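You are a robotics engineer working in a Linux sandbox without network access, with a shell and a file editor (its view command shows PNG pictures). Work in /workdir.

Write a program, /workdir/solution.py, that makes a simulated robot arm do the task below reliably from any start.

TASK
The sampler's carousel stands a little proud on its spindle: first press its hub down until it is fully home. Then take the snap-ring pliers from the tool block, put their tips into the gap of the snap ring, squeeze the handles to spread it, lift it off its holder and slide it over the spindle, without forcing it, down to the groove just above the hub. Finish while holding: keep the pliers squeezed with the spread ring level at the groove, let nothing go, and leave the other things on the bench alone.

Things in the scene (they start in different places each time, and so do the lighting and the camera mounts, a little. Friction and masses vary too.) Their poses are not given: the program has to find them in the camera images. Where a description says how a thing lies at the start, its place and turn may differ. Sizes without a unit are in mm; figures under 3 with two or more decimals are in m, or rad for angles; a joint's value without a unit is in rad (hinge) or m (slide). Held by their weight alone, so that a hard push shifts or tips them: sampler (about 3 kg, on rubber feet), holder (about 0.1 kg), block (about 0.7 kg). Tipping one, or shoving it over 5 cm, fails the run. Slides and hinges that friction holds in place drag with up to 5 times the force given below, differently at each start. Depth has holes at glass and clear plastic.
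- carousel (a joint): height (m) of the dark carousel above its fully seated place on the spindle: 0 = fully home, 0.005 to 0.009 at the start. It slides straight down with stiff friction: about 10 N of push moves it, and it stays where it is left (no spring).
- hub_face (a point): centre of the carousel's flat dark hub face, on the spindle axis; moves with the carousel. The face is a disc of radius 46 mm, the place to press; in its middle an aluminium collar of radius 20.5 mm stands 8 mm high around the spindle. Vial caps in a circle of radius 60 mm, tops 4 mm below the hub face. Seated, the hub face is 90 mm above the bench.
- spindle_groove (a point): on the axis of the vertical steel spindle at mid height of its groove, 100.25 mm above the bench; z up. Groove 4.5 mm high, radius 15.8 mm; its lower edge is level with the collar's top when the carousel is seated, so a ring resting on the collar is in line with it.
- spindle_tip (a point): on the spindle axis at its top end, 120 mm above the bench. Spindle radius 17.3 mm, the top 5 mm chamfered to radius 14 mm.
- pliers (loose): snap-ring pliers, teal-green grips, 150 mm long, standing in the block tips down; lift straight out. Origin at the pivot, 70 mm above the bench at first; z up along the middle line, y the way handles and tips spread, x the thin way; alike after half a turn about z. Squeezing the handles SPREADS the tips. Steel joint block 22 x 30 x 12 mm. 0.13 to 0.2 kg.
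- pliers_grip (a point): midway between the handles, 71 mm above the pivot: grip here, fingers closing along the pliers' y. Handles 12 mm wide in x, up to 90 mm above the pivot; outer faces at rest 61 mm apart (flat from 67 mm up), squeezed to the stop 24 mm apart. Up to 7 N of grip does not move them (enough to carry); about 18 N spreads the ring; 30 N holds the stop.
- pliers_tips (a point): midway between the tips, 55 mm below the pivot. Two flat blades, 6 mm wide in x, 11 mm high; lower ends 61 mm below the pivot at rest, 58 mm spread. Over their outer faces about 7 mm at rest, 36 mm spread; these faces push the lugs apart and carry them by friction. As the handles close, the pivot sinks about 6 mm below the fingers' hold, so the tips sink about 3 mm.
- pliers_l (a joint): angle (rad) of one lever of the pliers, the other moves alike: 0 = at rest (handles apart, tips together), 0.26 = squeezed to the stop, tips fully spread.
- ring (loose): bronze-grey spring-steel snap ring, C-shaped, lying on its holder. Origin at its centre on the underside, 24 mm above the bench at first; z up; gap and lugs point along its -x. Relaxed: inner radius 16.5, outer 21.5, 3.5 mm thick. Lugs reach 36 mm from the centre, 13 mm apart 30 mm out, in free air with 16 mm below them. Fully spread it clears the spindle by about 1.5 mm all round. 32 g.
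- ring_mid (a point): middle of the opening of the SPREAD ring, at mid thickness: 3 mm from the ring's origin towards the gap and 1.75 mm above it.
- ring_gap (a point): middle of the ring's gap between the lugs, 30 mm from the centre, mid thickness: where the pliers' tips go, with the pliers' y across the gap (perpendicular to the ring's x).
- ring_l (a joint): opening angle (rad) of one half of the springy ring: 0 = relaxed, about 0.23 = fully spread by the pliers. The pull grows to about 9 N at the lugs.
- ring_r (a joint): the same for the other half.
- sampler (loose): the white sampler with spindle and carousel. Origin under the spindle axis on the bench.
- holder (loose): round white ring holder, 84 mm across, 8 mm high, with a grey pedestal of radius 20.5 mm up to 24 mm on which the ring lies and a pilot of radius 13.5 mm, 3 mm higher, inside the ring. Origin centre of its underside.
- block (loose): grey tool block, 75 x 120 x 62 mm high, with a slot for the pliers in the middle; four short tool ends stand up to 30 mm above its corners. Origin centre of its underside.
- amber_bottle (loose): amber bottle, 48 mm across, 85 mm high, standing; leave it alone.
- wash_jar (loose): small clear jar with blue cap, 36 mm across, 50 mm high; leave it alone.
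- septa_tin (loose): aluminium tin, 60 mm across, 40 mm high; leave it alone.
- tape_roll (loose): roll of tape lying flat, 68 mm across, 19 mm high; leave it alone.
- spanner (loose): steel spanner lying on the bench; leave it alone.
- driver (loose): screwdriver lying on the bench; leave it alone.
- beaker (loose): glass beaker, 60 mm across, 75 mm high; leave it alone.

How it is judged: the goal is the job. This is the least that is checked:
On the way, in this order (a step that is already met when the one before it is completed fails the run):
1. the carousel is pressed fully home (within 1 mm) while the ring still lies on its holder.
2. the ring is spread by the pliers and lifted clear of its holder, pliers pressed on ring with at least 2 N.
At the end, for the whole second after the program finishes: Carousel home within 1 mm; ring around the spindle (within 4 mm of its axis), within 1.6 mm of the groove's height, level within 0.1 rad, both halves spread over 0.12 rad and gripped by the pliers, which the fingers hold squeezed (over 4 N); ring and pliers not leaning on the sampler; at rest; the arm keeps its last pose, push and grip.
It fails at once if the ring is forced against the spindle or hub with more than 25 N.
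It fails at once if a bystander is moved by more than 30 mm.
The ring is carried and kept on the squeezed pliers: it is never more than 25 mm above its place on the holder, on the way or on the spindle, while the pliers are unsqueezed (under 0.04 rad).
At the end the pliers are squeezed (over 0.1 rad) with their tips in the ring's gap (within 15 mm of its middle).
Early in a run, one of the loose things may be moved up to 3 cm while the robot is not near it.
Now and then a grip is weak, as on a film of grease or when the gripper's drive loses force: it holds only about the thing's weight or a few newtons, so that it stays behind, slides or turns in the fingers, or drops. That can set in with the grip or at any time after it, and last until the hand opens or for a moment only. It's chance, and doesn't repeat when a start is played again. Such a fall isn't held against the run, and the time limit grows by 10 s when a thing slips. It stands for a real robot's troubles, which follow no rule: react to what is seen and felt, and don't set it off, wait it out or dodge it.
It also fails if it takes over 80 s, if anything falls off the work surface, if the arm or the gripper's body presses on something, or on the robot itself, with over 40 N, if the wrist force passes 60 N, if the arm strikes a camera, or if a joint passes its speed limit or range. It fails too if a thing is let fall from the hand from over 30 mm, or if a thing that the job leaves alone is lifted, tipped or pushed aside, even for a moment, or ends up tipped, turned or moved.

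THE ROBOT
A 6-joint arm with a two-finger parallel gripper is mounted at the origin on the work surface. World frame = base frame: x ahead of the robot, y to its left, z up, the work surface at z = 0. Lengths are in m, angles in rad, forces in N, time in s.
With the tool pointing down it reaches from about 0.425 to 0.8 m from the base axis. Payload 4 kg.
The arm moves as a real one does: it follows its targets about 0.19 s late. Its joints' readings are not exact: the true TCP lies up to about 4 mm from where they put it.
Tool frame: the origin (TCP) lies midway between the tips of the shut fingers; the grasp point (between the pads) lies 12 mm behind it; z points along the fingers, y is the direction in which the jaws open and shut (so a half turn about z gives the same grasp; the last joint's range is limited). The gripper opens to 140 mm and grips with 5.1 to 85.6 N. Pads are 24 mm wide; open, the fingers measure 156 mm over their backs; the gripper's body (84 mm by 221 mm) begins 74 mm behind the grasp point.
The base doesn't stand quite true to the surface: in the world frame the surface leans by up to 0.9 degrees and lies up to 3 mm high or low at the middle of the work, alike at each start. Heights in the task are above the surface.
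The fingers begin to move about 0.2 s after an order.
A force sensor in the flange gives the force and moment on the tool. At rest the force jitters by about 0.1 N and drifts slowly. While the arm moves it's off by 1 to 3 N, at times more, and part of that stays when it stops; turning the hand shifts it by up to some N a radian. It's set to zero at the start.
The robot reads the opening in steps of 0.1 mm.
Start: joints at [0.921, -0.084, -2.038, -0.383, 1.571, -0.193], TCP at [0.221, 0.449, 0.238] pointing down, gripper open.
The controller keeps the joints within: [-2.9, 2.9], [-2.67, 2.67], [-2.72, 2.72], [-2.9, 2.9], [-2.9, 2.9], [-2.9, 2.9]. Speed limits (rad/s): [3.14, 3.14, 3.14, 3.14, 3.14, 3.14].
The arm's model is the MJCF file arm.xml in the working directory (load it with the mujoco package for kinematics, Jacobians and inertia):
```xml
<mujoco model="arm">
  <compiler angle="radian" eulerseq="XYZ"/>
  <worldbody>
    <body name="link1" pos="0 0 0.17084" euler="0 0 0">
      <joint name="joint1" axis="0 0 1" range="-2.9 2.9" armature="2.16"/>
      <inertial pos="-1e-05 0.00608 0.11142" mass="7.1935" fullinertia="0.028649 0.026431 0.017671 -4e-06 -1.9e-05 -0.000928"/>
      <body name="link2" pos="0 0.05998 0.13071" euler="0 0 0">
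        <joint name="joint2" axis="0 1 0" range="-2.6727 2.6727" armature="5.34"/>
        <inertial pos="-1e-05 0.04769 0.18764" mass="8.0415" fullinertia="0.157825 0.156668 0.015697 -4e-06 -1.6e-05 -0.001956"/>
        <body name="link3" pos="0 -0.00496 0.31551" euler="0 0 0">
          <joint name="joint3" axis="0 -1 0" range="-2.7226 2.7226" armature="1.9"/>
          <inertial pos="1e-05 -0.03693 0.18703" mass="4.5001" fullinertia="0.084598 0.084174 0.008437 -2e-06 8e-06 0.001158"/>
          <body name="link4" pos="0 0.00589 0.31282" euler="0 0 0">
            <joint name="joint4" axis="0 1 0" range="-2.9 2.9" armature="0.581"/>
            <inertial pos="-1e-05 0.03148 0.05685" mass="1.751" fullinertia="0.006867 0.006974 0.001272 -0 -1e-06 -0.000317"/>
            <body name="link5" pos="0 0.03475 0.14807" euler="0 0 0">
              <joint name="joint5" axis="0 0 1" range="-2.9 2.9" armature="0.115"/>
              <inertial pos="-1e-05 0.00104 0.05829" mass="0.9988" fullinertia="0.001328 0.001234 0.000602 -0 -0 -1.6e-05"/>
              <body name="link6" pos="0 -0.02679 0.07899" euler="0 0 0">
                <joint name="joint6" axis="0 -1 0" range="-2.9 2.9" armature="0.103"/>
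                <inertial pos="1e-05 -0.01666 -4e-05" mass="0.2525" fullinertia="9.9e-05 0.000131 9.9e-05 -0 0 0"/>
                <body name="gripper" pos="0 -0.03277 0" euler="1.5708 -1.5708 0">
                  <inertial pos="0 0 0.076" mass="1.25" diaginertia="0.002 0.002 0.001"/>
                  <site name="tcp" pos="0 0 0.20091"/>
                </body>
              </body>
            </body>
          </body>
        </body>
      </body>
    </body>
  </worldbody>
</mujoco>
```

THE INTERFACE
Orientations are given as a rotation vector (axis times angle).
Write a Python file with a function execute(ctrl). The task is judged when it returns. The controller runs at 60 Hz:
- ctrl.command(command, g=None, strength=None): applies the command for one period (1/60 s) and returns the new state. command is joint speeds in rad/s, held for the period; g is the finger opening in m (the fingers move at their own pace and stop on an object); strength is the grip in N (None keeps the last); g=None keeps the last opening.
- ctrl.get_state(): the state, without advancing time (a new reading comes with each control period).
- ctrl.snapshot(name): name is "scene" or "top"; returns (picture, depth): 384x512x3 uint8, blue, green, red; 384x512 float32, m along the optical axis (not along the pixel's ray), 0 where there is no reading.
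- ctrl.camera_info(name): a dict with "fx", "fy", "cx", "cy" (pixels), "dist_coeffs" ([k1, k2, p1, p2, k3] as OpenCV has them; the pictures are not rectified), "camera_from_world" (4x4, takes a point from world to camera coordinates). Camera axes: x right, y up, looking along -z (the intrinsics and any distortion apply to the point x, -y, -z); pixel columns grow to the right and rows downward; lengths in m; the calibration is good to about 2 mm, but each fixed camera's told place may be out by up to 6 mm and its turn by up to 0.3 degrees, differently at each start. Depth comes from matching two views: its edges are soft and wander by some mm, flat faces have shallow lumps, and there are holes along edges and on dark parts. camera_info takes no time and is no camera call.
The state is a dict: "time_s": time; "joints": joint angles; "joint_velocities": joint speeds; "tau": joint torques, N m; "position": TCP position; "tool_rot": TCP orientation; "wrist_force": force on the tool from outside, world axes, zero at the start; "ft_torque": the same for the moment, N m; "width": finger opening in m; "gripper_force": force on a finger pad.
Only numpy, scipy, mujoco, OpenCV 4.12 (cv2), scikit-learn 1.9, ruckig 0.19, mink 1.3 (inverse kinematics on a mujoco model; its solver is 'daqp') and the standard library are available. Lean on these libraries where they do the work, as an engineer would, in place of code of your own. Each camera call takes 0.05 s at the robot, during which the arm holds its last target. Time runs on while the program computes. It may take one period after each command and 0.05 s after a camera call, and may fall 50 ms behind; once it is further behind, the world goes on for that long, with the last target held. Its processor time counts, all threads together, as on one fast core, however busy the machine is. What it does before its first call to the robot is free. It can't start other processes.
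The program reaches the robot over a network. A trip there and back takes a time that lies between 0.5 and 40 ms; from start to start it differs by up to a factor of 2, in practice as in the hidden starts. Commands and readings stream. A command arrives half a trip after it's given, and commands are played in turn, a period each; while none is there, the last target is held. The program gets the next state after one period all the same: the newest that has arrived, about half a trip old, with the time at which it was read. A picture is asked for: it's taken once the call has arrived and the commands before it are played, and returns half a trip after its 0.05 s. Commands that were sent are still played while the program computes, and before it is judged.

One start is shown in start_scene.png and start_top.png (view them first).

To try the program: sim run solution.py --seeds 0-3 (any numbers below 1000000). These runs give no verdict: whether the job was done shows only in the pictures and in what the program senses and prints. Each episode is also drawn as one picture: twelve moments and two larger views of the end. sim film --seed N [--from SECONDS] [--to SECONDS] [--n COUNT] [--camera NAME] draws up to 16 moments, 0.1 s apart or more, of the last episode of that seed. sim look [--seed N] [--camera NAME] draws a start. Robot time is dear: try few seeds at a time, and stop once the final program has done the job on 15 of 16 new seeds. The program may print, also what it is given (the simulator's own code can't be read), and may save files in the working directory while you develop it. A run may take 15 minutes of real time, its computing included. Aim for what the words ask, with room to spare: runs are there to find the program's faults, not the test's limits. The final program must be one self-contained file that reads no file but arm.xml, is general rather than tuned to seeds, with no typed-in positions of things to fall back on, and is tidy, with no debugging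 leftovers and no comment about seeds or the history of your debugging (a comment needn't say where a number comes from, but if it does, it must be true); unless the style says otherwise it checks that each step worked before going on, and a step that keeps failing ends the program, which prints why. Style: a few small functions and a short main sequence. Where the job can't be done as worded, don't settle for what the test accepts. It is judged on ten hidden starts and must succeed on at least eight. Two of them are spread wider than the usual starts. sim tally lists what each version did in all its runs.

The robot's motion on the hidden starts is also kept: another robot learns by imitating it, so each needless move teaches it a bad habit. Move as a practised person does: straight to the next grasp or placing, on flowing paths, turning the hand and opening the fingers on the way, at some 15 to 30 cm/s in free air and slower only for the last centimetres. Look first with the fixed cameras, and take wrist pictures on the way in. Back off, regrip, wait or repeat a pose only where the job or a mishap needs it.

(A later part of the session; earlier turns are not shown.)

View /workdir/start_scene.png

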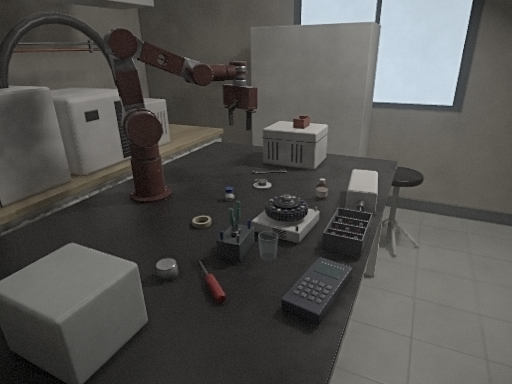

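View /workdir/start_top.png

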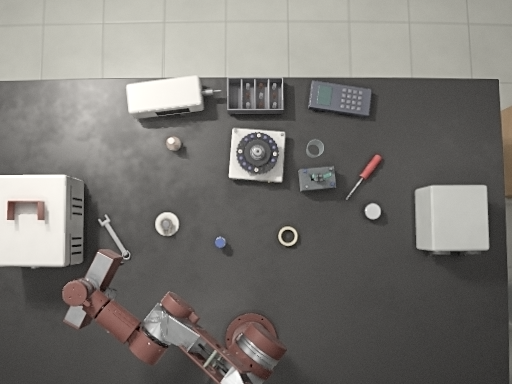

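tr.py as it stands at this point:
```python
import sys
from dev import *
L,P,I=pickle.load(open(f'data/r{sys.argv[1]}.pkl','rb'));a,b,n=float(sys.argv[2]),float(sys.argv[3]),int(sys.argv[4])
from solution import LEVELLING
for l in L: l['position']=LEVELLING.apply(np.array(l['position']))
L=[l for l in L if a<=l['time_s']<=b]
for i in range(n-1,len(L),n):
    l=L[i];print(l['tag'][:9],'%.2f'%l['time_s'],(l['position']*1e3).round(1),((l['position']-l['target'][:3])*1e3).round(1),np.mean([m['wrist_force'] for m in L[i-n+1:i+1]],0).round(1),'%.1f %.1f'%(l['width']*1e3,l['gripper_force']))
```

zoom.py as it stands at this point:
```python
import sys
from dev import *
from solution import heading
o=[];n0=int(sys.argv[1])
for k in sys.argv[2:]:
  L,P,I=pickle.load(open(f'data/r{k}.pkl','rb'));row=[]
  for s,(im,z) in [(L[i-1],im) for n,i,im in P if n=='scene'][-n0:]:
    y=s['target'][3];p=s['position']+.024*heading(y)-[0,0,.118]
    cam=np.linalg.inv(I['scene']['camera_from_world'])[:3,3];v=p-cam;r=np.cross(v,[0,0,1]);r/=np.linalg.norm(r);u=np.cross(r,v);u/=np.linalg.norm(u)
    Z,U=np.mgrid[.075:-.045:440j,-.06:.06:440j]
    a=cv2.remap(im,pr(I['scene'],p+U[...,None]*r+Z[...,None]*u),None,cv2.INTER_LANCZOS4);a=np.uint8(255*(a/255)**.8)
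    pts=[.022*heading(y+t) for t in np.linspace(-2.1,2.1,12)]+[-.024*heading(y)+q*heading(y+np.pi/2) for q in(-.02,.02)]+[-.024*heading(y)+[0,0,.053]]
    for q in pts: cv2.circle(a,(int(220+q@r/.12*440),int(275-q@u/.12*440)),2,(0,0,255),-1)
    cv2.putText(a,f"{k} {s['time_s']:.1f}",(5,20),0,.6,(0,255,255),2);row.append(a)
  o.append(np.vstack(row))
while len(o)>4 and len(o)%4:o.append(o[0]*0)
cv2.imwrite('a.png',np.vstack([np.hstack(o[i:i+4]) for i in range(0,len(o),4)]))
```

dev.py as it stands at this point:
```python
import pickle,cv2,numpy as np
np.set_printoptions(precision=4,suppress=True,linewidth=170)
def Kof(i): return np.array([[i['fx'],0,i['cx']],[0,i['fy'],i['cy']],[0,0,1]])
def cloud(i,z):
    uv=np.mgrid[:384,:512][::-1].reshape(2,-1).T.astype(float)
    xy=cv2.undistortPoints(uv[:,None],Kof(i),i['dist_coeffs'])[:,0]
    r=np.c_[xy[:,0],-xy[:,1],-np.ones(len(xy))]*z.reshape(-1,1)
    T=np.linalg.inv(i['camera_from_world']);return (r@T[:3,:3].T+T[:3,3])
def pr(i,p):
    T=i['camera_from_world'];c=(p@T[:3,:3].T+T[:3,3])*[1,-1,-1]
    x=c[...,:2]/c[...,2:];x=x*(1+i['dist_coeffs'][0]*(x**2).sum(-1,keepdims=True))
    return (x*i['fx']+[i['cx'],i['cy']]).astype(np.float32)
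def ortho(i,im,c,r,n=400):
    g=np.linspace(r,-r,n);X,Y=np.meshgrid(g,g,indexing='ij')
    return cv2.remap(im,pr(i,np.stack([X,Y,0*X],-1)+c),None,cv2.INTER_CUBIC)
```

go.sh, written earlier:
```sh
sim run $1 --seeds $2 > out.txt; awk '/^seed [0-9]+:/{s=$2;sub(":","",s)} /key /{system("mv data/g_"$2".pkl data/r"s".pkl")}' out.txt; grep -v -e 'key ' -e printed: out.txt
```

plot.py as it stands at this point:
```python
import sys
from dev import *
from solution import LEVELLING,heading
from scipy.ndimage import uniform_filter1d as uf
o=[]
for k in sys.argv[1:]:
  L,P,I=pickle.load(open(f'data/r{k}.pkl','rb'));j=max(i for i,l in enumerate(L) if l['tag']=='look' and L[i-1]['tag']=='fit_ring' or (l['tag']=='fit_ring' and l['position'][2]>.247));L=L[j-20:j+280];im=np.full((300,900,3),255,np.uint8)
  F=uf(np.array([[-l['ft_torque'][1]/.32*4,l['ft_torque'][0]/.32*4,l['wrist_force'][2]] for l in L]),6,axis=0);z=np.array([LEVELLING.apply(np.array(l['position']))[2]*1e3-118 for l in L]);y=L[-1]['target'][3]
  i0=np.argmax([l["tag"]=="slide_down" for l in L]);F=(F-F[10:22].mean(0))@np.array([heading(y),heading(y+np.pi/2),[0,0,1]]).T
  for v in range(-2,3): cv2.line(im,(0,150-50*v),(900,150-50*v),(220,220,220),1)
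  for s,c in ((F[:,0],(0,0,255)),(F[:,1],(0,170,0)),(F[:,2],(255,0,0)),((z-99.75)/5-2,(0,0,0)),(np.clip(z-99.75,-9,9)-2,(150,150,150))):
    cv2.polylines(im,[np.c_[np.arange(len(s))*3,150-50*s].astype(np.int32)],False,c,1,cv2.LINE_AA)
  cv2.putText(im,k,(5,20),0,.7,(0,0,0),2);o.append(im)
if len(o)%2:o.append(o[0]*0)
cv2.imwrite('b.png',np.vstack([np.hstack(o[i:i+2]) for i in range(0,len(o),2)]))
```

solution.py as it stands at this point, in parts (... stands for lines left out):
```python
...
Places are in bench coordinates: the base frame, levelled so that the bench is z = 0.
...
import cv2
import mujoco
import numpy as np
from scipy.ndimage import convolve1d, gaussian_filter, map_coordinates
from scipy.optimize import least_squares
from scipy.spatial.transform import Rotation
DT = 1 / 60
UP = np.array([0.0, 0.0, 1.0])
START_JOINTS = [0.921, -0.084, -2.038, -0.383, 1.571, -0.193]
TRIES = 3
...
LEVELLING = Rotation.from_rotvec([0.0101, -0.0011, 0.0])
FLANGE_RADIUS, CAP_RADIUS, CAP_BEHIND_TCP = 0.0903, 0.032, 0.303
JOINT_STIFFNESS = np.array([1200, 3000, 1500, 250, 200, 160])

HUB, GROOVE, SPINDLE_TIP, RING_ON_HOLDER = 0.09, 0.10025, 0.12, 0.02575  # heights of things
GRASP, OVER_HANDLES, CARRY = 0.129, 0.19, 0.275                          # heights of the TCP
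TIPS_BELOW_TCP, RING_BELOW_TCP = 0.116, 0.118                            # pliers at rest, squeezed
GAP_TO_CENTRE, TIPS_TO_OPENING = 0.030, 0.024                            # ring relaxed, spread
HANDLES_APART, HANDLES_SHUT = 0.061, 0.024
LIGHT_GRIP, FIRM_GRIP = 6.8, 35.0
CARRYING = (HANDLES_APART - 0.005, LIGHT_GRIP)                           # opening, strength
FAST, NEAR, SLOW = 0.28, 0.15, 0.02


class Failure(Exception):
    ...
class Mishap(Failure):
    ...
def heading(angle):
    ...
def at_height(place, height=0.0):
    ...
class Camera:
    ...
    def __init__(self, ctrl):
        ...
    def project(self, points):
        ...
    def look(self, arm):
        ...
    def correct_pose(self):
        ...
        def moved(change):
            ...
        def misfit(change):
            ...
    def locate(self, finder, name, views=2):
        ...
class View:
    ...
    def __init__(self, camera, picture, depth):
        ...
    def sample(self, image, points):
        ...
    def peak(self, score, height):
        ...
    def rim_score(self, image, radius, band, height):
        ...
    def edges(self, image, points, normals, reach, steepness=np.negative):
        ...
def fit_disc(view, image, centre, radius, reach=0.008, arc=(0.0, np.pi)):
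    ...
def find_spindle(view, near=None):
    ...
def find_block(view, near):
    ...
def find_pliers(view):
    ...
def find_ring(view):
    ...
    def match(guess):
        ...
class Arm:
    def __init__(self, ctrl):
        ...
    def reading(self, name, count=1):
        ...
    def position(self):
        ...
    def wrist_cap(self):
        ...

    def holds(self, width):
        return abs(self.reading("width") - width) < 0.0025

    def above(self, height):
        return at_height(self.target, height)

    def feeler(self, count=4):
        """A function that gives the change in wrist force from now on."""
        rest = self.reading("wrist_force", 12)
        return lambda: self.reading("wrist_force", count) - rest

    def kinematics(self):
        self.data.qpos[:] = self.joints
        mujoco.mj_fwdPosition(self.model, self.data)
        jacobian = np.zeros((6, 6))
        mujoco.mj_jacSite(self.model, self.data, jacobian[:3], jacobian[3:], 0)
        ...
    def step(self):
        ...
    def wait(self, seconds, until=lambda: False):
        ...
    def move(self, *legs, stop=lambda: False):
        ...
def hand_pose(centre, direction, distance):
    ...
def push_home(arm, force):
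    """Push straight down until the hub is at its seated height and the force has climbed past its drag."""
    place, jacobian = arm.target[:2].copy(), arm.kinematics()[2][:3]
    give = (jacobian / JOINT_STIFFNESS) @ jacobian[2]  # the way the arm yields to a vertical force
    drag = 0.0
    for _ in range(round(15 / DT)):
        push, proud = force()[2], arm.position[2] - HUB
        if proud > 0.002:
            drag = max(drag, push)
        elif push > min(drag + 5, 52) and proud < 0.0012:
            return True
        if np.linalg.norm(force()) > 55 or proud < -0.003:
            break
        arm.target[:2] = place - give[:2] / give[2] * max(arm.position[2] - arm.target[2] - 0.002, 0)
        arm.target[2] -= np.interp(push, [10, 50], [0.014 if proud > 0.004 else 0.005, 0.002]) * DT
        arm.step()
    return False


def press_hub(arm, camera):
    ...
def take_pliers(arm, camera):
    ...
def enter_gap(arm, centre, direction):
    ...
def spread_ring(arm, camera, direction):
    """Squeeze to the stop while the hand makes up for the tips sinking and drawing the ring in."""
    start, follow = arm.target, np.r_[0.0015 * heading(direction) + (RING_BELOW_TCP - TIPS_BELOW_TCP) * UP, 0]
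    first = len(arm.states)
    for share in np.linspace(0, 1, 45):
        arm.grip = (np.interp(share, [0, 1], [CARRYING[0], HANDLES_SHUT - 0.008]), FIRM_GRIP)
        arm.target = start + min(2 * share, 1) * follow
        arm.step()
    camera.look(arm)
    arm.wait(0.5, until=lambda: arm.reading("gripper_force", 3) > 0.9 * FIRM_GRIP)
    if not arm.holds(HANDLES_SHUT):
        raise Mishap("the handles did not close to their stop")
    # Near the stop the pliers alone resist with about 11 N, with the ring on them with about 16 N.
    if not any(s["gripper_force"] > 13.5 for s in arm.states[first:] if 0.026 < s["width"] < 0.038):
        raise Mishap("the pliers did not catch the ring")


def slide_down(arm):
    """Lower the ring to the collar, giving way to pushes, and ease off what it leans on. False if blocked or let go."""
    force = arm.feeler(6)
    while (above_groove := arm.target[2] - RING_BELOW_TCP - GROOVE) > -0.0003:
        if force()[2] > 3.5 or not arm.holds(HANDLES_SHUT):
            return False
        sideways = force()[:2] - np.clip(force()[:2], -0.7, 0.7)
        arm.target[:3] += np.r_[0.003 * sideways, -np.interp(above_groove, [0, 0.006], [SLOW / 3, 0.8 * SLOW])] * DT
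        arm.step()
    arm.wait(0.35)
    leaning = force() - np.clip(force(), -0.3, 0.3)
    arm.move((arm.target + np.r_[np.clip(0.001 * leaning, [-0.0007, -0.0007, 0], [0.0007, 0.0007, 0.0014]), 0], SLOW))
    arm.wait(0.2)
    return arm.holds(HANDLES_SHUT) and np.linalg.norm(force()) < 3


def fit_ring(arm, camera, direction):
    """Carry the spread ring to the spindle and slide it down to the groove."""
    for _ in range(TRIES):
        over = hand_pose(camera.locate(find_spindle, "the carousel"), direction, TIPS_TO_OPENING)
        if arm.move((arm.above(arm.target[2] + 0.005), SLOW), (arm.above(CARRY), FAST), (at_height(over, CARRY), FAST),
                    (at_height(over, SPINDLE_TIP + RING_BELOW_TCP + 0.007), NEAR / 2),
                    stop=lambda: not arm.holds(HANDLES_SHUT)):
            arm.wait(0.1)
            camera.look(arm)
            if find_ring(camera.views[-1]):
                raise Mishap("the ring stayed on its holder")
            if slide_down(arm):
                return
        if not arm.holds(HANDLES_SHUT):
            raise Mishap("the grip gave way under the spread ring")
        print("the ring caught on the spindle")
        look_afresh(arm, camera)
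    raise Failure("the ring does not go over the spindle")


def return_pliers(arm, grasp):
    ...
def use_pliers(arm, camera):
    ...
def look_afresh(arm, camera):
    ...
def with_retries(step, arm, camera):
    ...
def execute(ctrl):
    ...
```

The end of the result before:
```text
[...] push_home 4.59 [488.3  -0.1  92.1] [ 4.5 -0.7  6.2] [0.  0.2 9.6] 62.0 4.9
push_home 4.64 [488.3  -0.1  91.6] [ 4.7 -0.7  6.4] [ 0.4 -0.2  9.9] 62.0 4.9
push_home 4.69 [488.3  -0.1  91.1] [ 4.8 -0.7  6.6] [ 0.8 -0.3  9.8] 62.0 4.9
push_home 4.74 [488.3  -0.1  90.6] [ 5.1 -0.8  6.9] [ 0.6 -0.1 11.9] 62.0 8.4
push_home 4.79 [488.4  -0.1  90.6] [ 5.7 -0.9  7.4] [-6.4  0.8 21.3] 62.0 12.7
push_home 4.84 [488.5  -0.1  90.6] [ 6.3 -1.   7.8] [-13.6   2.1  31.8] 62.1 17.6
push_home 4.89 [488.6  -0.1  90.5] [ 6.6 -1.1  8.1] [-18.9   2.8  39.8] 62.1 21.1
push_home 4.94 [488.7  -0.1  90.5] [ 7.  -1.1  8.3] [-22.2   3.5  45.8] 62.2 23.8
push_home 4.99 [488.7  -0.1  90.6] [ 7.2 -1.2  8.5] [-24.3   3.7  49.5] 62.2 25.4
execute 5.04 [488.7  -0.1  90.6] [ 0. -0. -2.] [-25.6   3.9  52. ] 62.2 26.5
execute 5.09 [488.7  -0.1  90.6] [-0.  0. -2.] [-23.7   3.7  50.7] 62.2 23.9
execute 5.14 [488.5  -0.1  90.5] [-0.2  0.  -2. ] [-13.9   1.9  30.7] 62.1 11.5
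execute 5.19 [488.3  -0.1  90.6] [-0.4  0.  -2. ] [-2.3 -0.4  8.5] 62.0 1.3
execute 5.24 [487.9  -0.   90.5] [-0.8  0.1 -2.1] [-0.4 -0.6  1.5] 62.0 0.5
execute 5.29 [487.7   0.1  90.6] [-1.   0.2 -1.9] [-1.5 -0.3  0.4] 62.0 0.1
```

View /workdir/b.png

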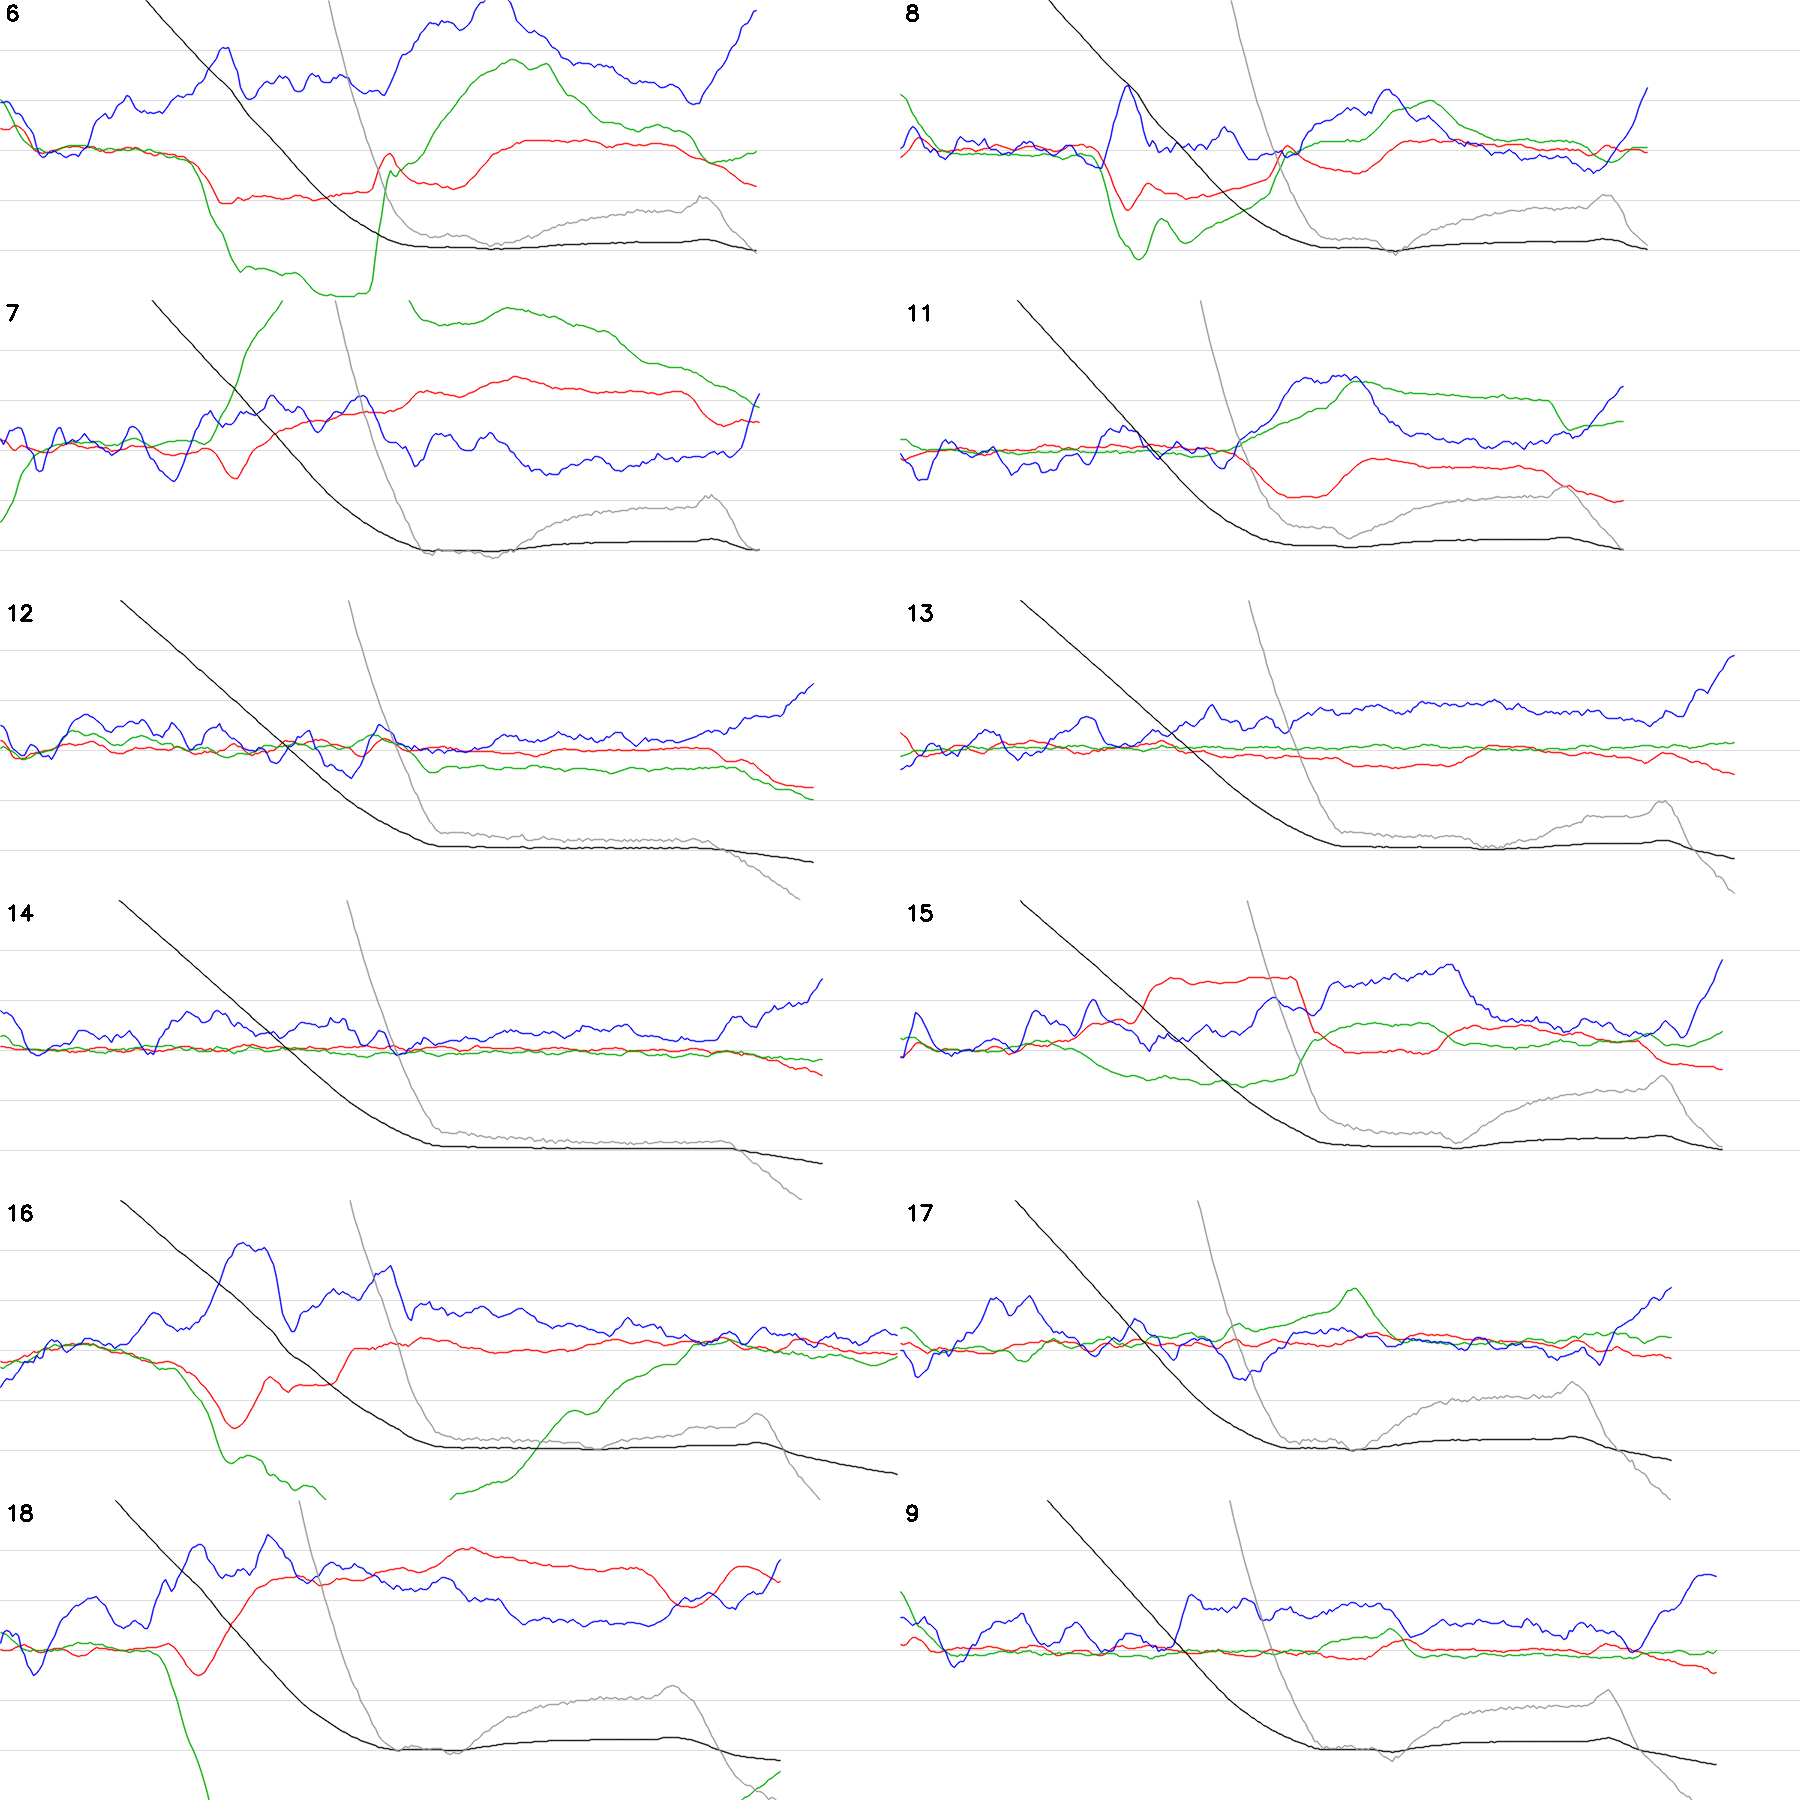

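```bash
cd /workdir; python - <<'E'
s=open('solution.py').read()
def rep(a,b):
    global s
    assert a in s,a
    s=s.replace(a,b)
rep('''    def feeler(self, count=4):
        """A function that gives the change in wrist force from now on."""
        rest = self.reading("wrist_force", 12)
        return lambda: self.reading("wrist_force", count) - rest
''','''    def feeler(self, count=4, name="wrist_force"):
        """A function that gives the change in a reading from now on."""
        rest = self.reading(name, 10)
        return lambda: self.reading(name, count) - rest
''')
a=s.index("def slide_down");b=s.index("def fit_ring")
s=s[:a]+'''def slide_down(arm):
    """Feel the ring down the spindle to the collar and ease off it. False if it is blocked or let go.

    Little more than a newton tilts the ring on the tips. Sideways pushes that small show best in the moment.
    """
    force, moment = arm.feeler(8), arm.feeler(3, "ft_torque")

    def advance(speed):
        push = np.cross(UP, moment()) / SENSOR_TO_RING
        push -= np.clip(push, -0.07, 0.07)
        arm.target[:3] += np.clip(0.02 * push, -0.003, 0.003) * DT
        arm.target[2] += speed * (1 if speed > 0 else np.interp(np.linalg.norm(push), [0, 0.2], [1, 0.1])) * DT
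        arm.step()

    while (height := arm.target[2] - RING_BELOW_TCP) > GROOVE - 0.0002:
        if force()[2] > 3.5 or not arm.holds(HANDLES_SHUT):
            return False
        # Slowest at the collar and over the chamfer.
        advance(-SLOW * np.interp(height, [GROOVE, 0.106, 0.112, 0.115, SPINDLE_TIP, 0.124], [0.3, 1, 1, 0.3, 0.3, 1]))
    for _ in range(20):
        advance(0)
    rise = np.interp(force()[2], [0.3, 1.7], [0, 0.0012])
    for period in range(40):
        advance(rise / (10 * DT) * (period < 10))
    return arm.holds(HANDLES_SHUT) and np.linalg.norm(force()) < 3


'''+s[b:]
rep("HANDLES_APART, HANDLES_SHUT = ","SENSOR_TO_RING = 0.32\nHANDLES_APART, HANDLES_SHUT = ")
rep("np.interp(push, [10, 50], [0.014 if proud > 0.004 else 0.005, 0.002])","np.interp(push, [11, 20], [0.013 if proud > 0.004 else 0.005, 0.0025])")
open('solution.py','w').write(s)
E
sed -i 's/L=L\[j-20:j+280\]/L=L[j-10:j+440]/; s/(s))\*3,/(s))*2,/; s/F\[10:22\]/F[2:12]/' plot.py
echo stiff > mode.txt; bash go.sh tf.py 0 | grep -v drawn; python tr.py 0 4.5 20 20
echo off > mode.txt;  bash go.sh tf.py 15-16 | grep -v drawn; bash go.sh t.py 6-8 | grep -v drawn;  bash go.sh t.py 18 | grep -v drawn; python plot.py 15 16 6 7 8 18
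```

View /workdir/b.png

```text
seed 0: ran (7.12 s)
  peaks (forces smoothed over 0.04 s; joint_speed as a share of its limit): {'wrist_N': 55.28, 'joint_speed': 0.26}
    stopped: the carousel did not go home
    end t 5.175 ringF 0.0 hub 90.50 drag 9.8
1 run
push_home 4.83 [488.4  -0.1  90.6] [ 5.3 -0.9  6.8] [-1.2  0.1 11.3] 62.0 11.3
push_home 5.16 [488.8  -0.1  90.5] [ 6.4 -1.   7.7] [-20.8   3.1  42.1] 62.2 24.7
execute 5.49 [487.7   0.   90.6] [-1.1  0.1 -1.9] [-11.1   1.6  22.8] 62.0 0.0
seed 15: ran (23.56 s)
  peaks (forces smoothed over 0.04 s; joint_speed as a share of its limit): {'wrist_N': 24.38, 'joint_speed': 0.6}
    holding the spread ring at the groove
    end t 20.9583 ringF 16.7 hub 90.38 drag 9.9
    PROBE ring mid 100.68, 1 N after 0.96 mm
seed 16: ran (23.27 s)
  peaks (forces smoothed over 0.04 s; joint_speed as a share of its limit): {'wrist_N': 29.71, 'joint_speed': 0.28}
    holding the spread ring at the groove
    end t 20.3583 ringF 15.9 hub 90.32 drag 9.6
    PROBE ring mid 100.42, 1 N after 1.92 mm
2 run
seed 6: ran (24.9 s, 0.05 s of it while the program computed)
  peaks (forces smoothed over 0.04 s; joint_speed as a share of its limit): {'wrist_N': 21.71, 'joint_speed': 0.5}
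    holding the spread ring at the groove
    end t 22.2833 ringF 16.3 hub 90.40 drag 9.6
    PROBE ring mid 100.43, 1 N after 0.76 mm
seed 7: ran (24.99 s)
  peaks (forces smoothed over 0.04 s; joint_speed as a share of its limit): {'wrist_N': 20.5, 'joint_speed': 0.25}
    holding the spread ring at the groove
    end t 22.2917 ringF 16.2 hub 90.40 drag 10.0
    PROBE ring mid 100.23, 1 N after 0.98 mm
seed 8: ran (24.28 s, 0.05 s of it while the program computed)
  peaks (forces smoothed over 0.04 s; joint_speed as a share of its limit): {'wrist_N': 23.3, 'joint_speed': 0.56}
    holding the spread ring at the groove
    end t 21.6417 ringF 16.3 hub 90.37 drag 9.7
    PROBE ring mid 101.06, 1 N after 1.26 mm
3 run
seed 18: ran (23.81 s)
  peaks (forces smoothed over 0.04 s; joint_speed as a share of its limit): {'wrist_N': 20.26, 'joint_speed': 0.61}
    holding the spread ring at the groove
    end t 21.2417 ringF 16.4 hub 90.44 drag 9.7
    PROBE ring mid 101.03, 1 N after 0.88 mm
1 run
```

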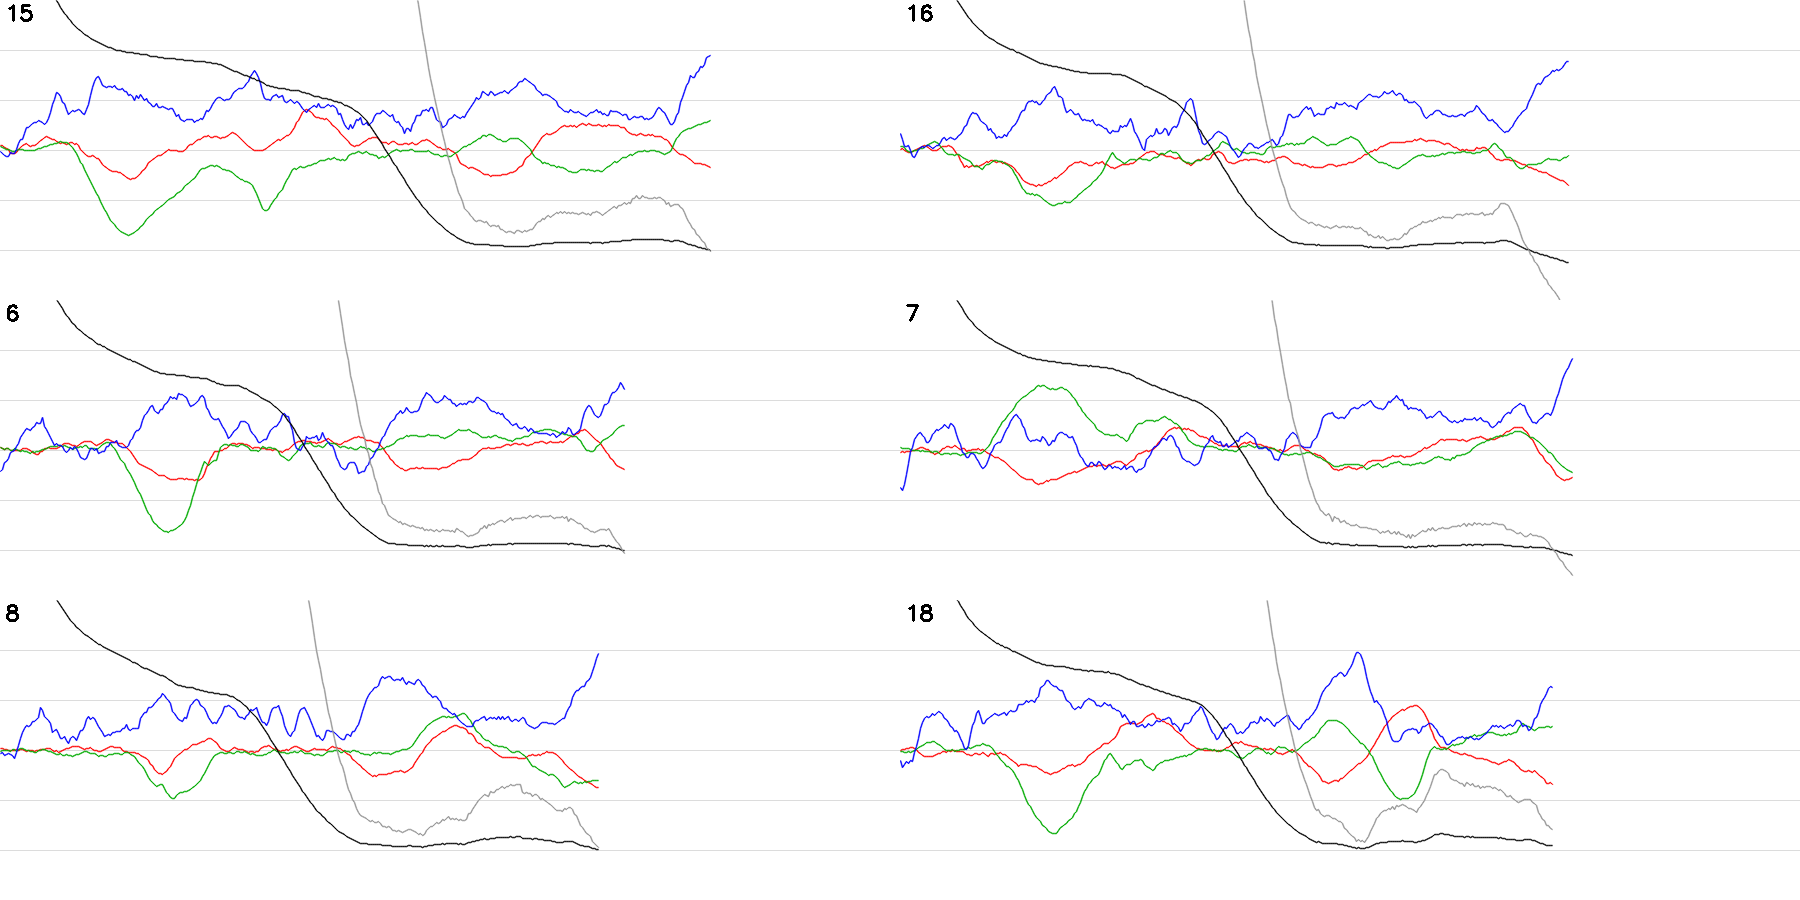

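```bash
cd /workdir; python - <<'E'
s=open('solution.py').read()
a=s.index("\n    def advance(speed)");b=s.index("    return arm.holds(HANDLES_SHUT) and np.linalg")
s=s[:a]+'''    while (height := arm.target[2] - RING_BELOW_TCP) > GROOVE - 0.0001:
        if force()[2] > 3.5 or not arm.holds(HANDLES_SHUT):
            return False
        push = np.cross(UP, moment())[:2] / SENSOR_TO_RING
        push = (push - np.clip(push, -0.07, 0.07)) * (height > GROOVE + 0.002)
        # Slowest at the collar and over the chamfer, and nearly still while giving way to a push.
        pace = np.interp(height, [GROOVE, 0.106, 0.112, 0.115, SPINDLE_TIP, 0.124], [0.3, 1, 1, 0.3, 0.3, 1])
        pace *= np.interp(np.linalg.norm(push), [0, 0.2], [1, 0.1])
        arm.target[:3] += np.r_[np.clip(0.02 * push, -0.003, 0.003), -SLOW * pace] * DT
        arm.step()
    arm.wait(0.35)
    arm.move((arm.above(arm.target[2] + np.interp(force()[2], [0.2, 1.4], [0, 0.0012])), SLOW))
    arm.wait(0.25)
'''+s[b:]
s=s.replace("arm.target = start + min","arm.target = start + min")
open('solution.py','w').write(s)
E
bash go.sh t.py 100-107 | grep -v drawn; S="100 101 102 103 104 105 106 107"; python zoom.py 1 $S; python plot.py $S
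python - <<'E'
from dev import *
d=pickle.load(open('data/s0.pkl','rb'));P=cloud(d['top_info'],np.median([q for _,q in d['top']],0))
for sg in (1,-1):
    Q=P[(P[:,0]>.36)&(P[:,0]<.75)&(sg*P[:,1]>.5)&(P[:,2]>.1)&(P[:,2]<.4)];print(np.percentile(abs(Q),[1,50,99],axis=0))
E
```

View /workdir/a.png

View /workdir/b.png

```text
seed 100: ran (23.77 s)
  peaks (forces smoothed over 0.04 s; joint_speed as a share of its limit): {'wrist_N': 22.14, 'joint_speed': 0.41}
    holding the spread ring at the groove
    end t 20.9833 ringF 16.1 hub 90.45 drag 10.1
    PROBE ring mid 100.00, 1 N after 1.13 mm
seed 101: ran (24.29 s)
  peaks (forces smoothed over 0.04 s; joint_speed as a share of its limit): {'wrist_N': 22.92, 'joint_speed': 0.54}
    holding the spread ring at the groove
    end t 21.9583 ringF 16.2 hub 90.40 drag 10.0
    PROBE ring mid 100.12, 1 N after 0.39 mm
seed 102: ran (25.14 s)
  peaks (forces smoothed over 0.04 s; joint_speed as a share of its limit): {'wrist_N': 19.95, 'joint_speed': 0.39}
    holding the spread ring at the groove
    end t 22.575 ringF 16.3 hub 90.46 drag 9.7
    PROBE ring mid 100.17, 1 N after 1.21 mm
seed 103: ran (22.04 s)
  peaks (forces smoothed over 0.04 s; joint_speed as a share of its limit): {'wrist_N': 27.0, 'joint_speed': 0.64}
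    holding the spread ring at the groove
    end t 19.2583 ringF 16.1 hub 90.32 drag 9.3
    PROBE ring mid 100.11, 1 N after 1.73 mm
seed 104: ran (24.55 s)
  peaks (forces smoothed over 0.04 s; joint_speed as a share of its limit): {'wrist_N': 18.41, 'joint_speed': 0.59}
    holding the spread ring at the groove
    end t 21.7583 ringF 16.3 hub 90.41 drag 9.7
    PROBE ring mid 101.13, 1 N after 1.36 mm
seed 105: ran (23.19 s)
  peaks (forces smoothed over 0.04 s; joint_speed as a share of its limit): {'wrist_N': 24.58, 'joint_speed': 0.32}
    holding the spread ring at the groove
    end t 20.7083 ringF 16.1 hub 90.36 drag 9.8
    PROBE ring mid 100.12, 1 N after 0.91 mm
seed 106: ran (23.87 s)
  peaks (forces smoothed over 0.04 s; joint_speed as a share of its limit): {'wrist_N': 25.46, 'joint_speed': 0.46}
    holding the spread ring at the groove
    end t 21.3 ringF 17.4 hub 90.34 drag 10.0
    PROBE ring mid 100.11, 1 N after 1.11 mm
seed 107: ran (24.41 s)
  peaks (forces smoothed over 0.04 s; joint_speed as a share of its limit): {'wrist_N': 18.79, 'joint_speed': 0.27}
    holding the spread ring at the groove
    end t 21.425 ringF 16.1 hub 90.44 drag 9.8
    PROBE ring mid 100.52, 1 N after 2.06 mm
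8 run
[[0.3608 0.6008 0.1098]
 [0.4641 0.6844 0.1934]
 [0.5734 0.803  0.2322]]
[[0.3613 0.5945 0.1062]
 [0.4443 0.6794 0.1754]
 [0.5267 0.7924 0.1816]]
```

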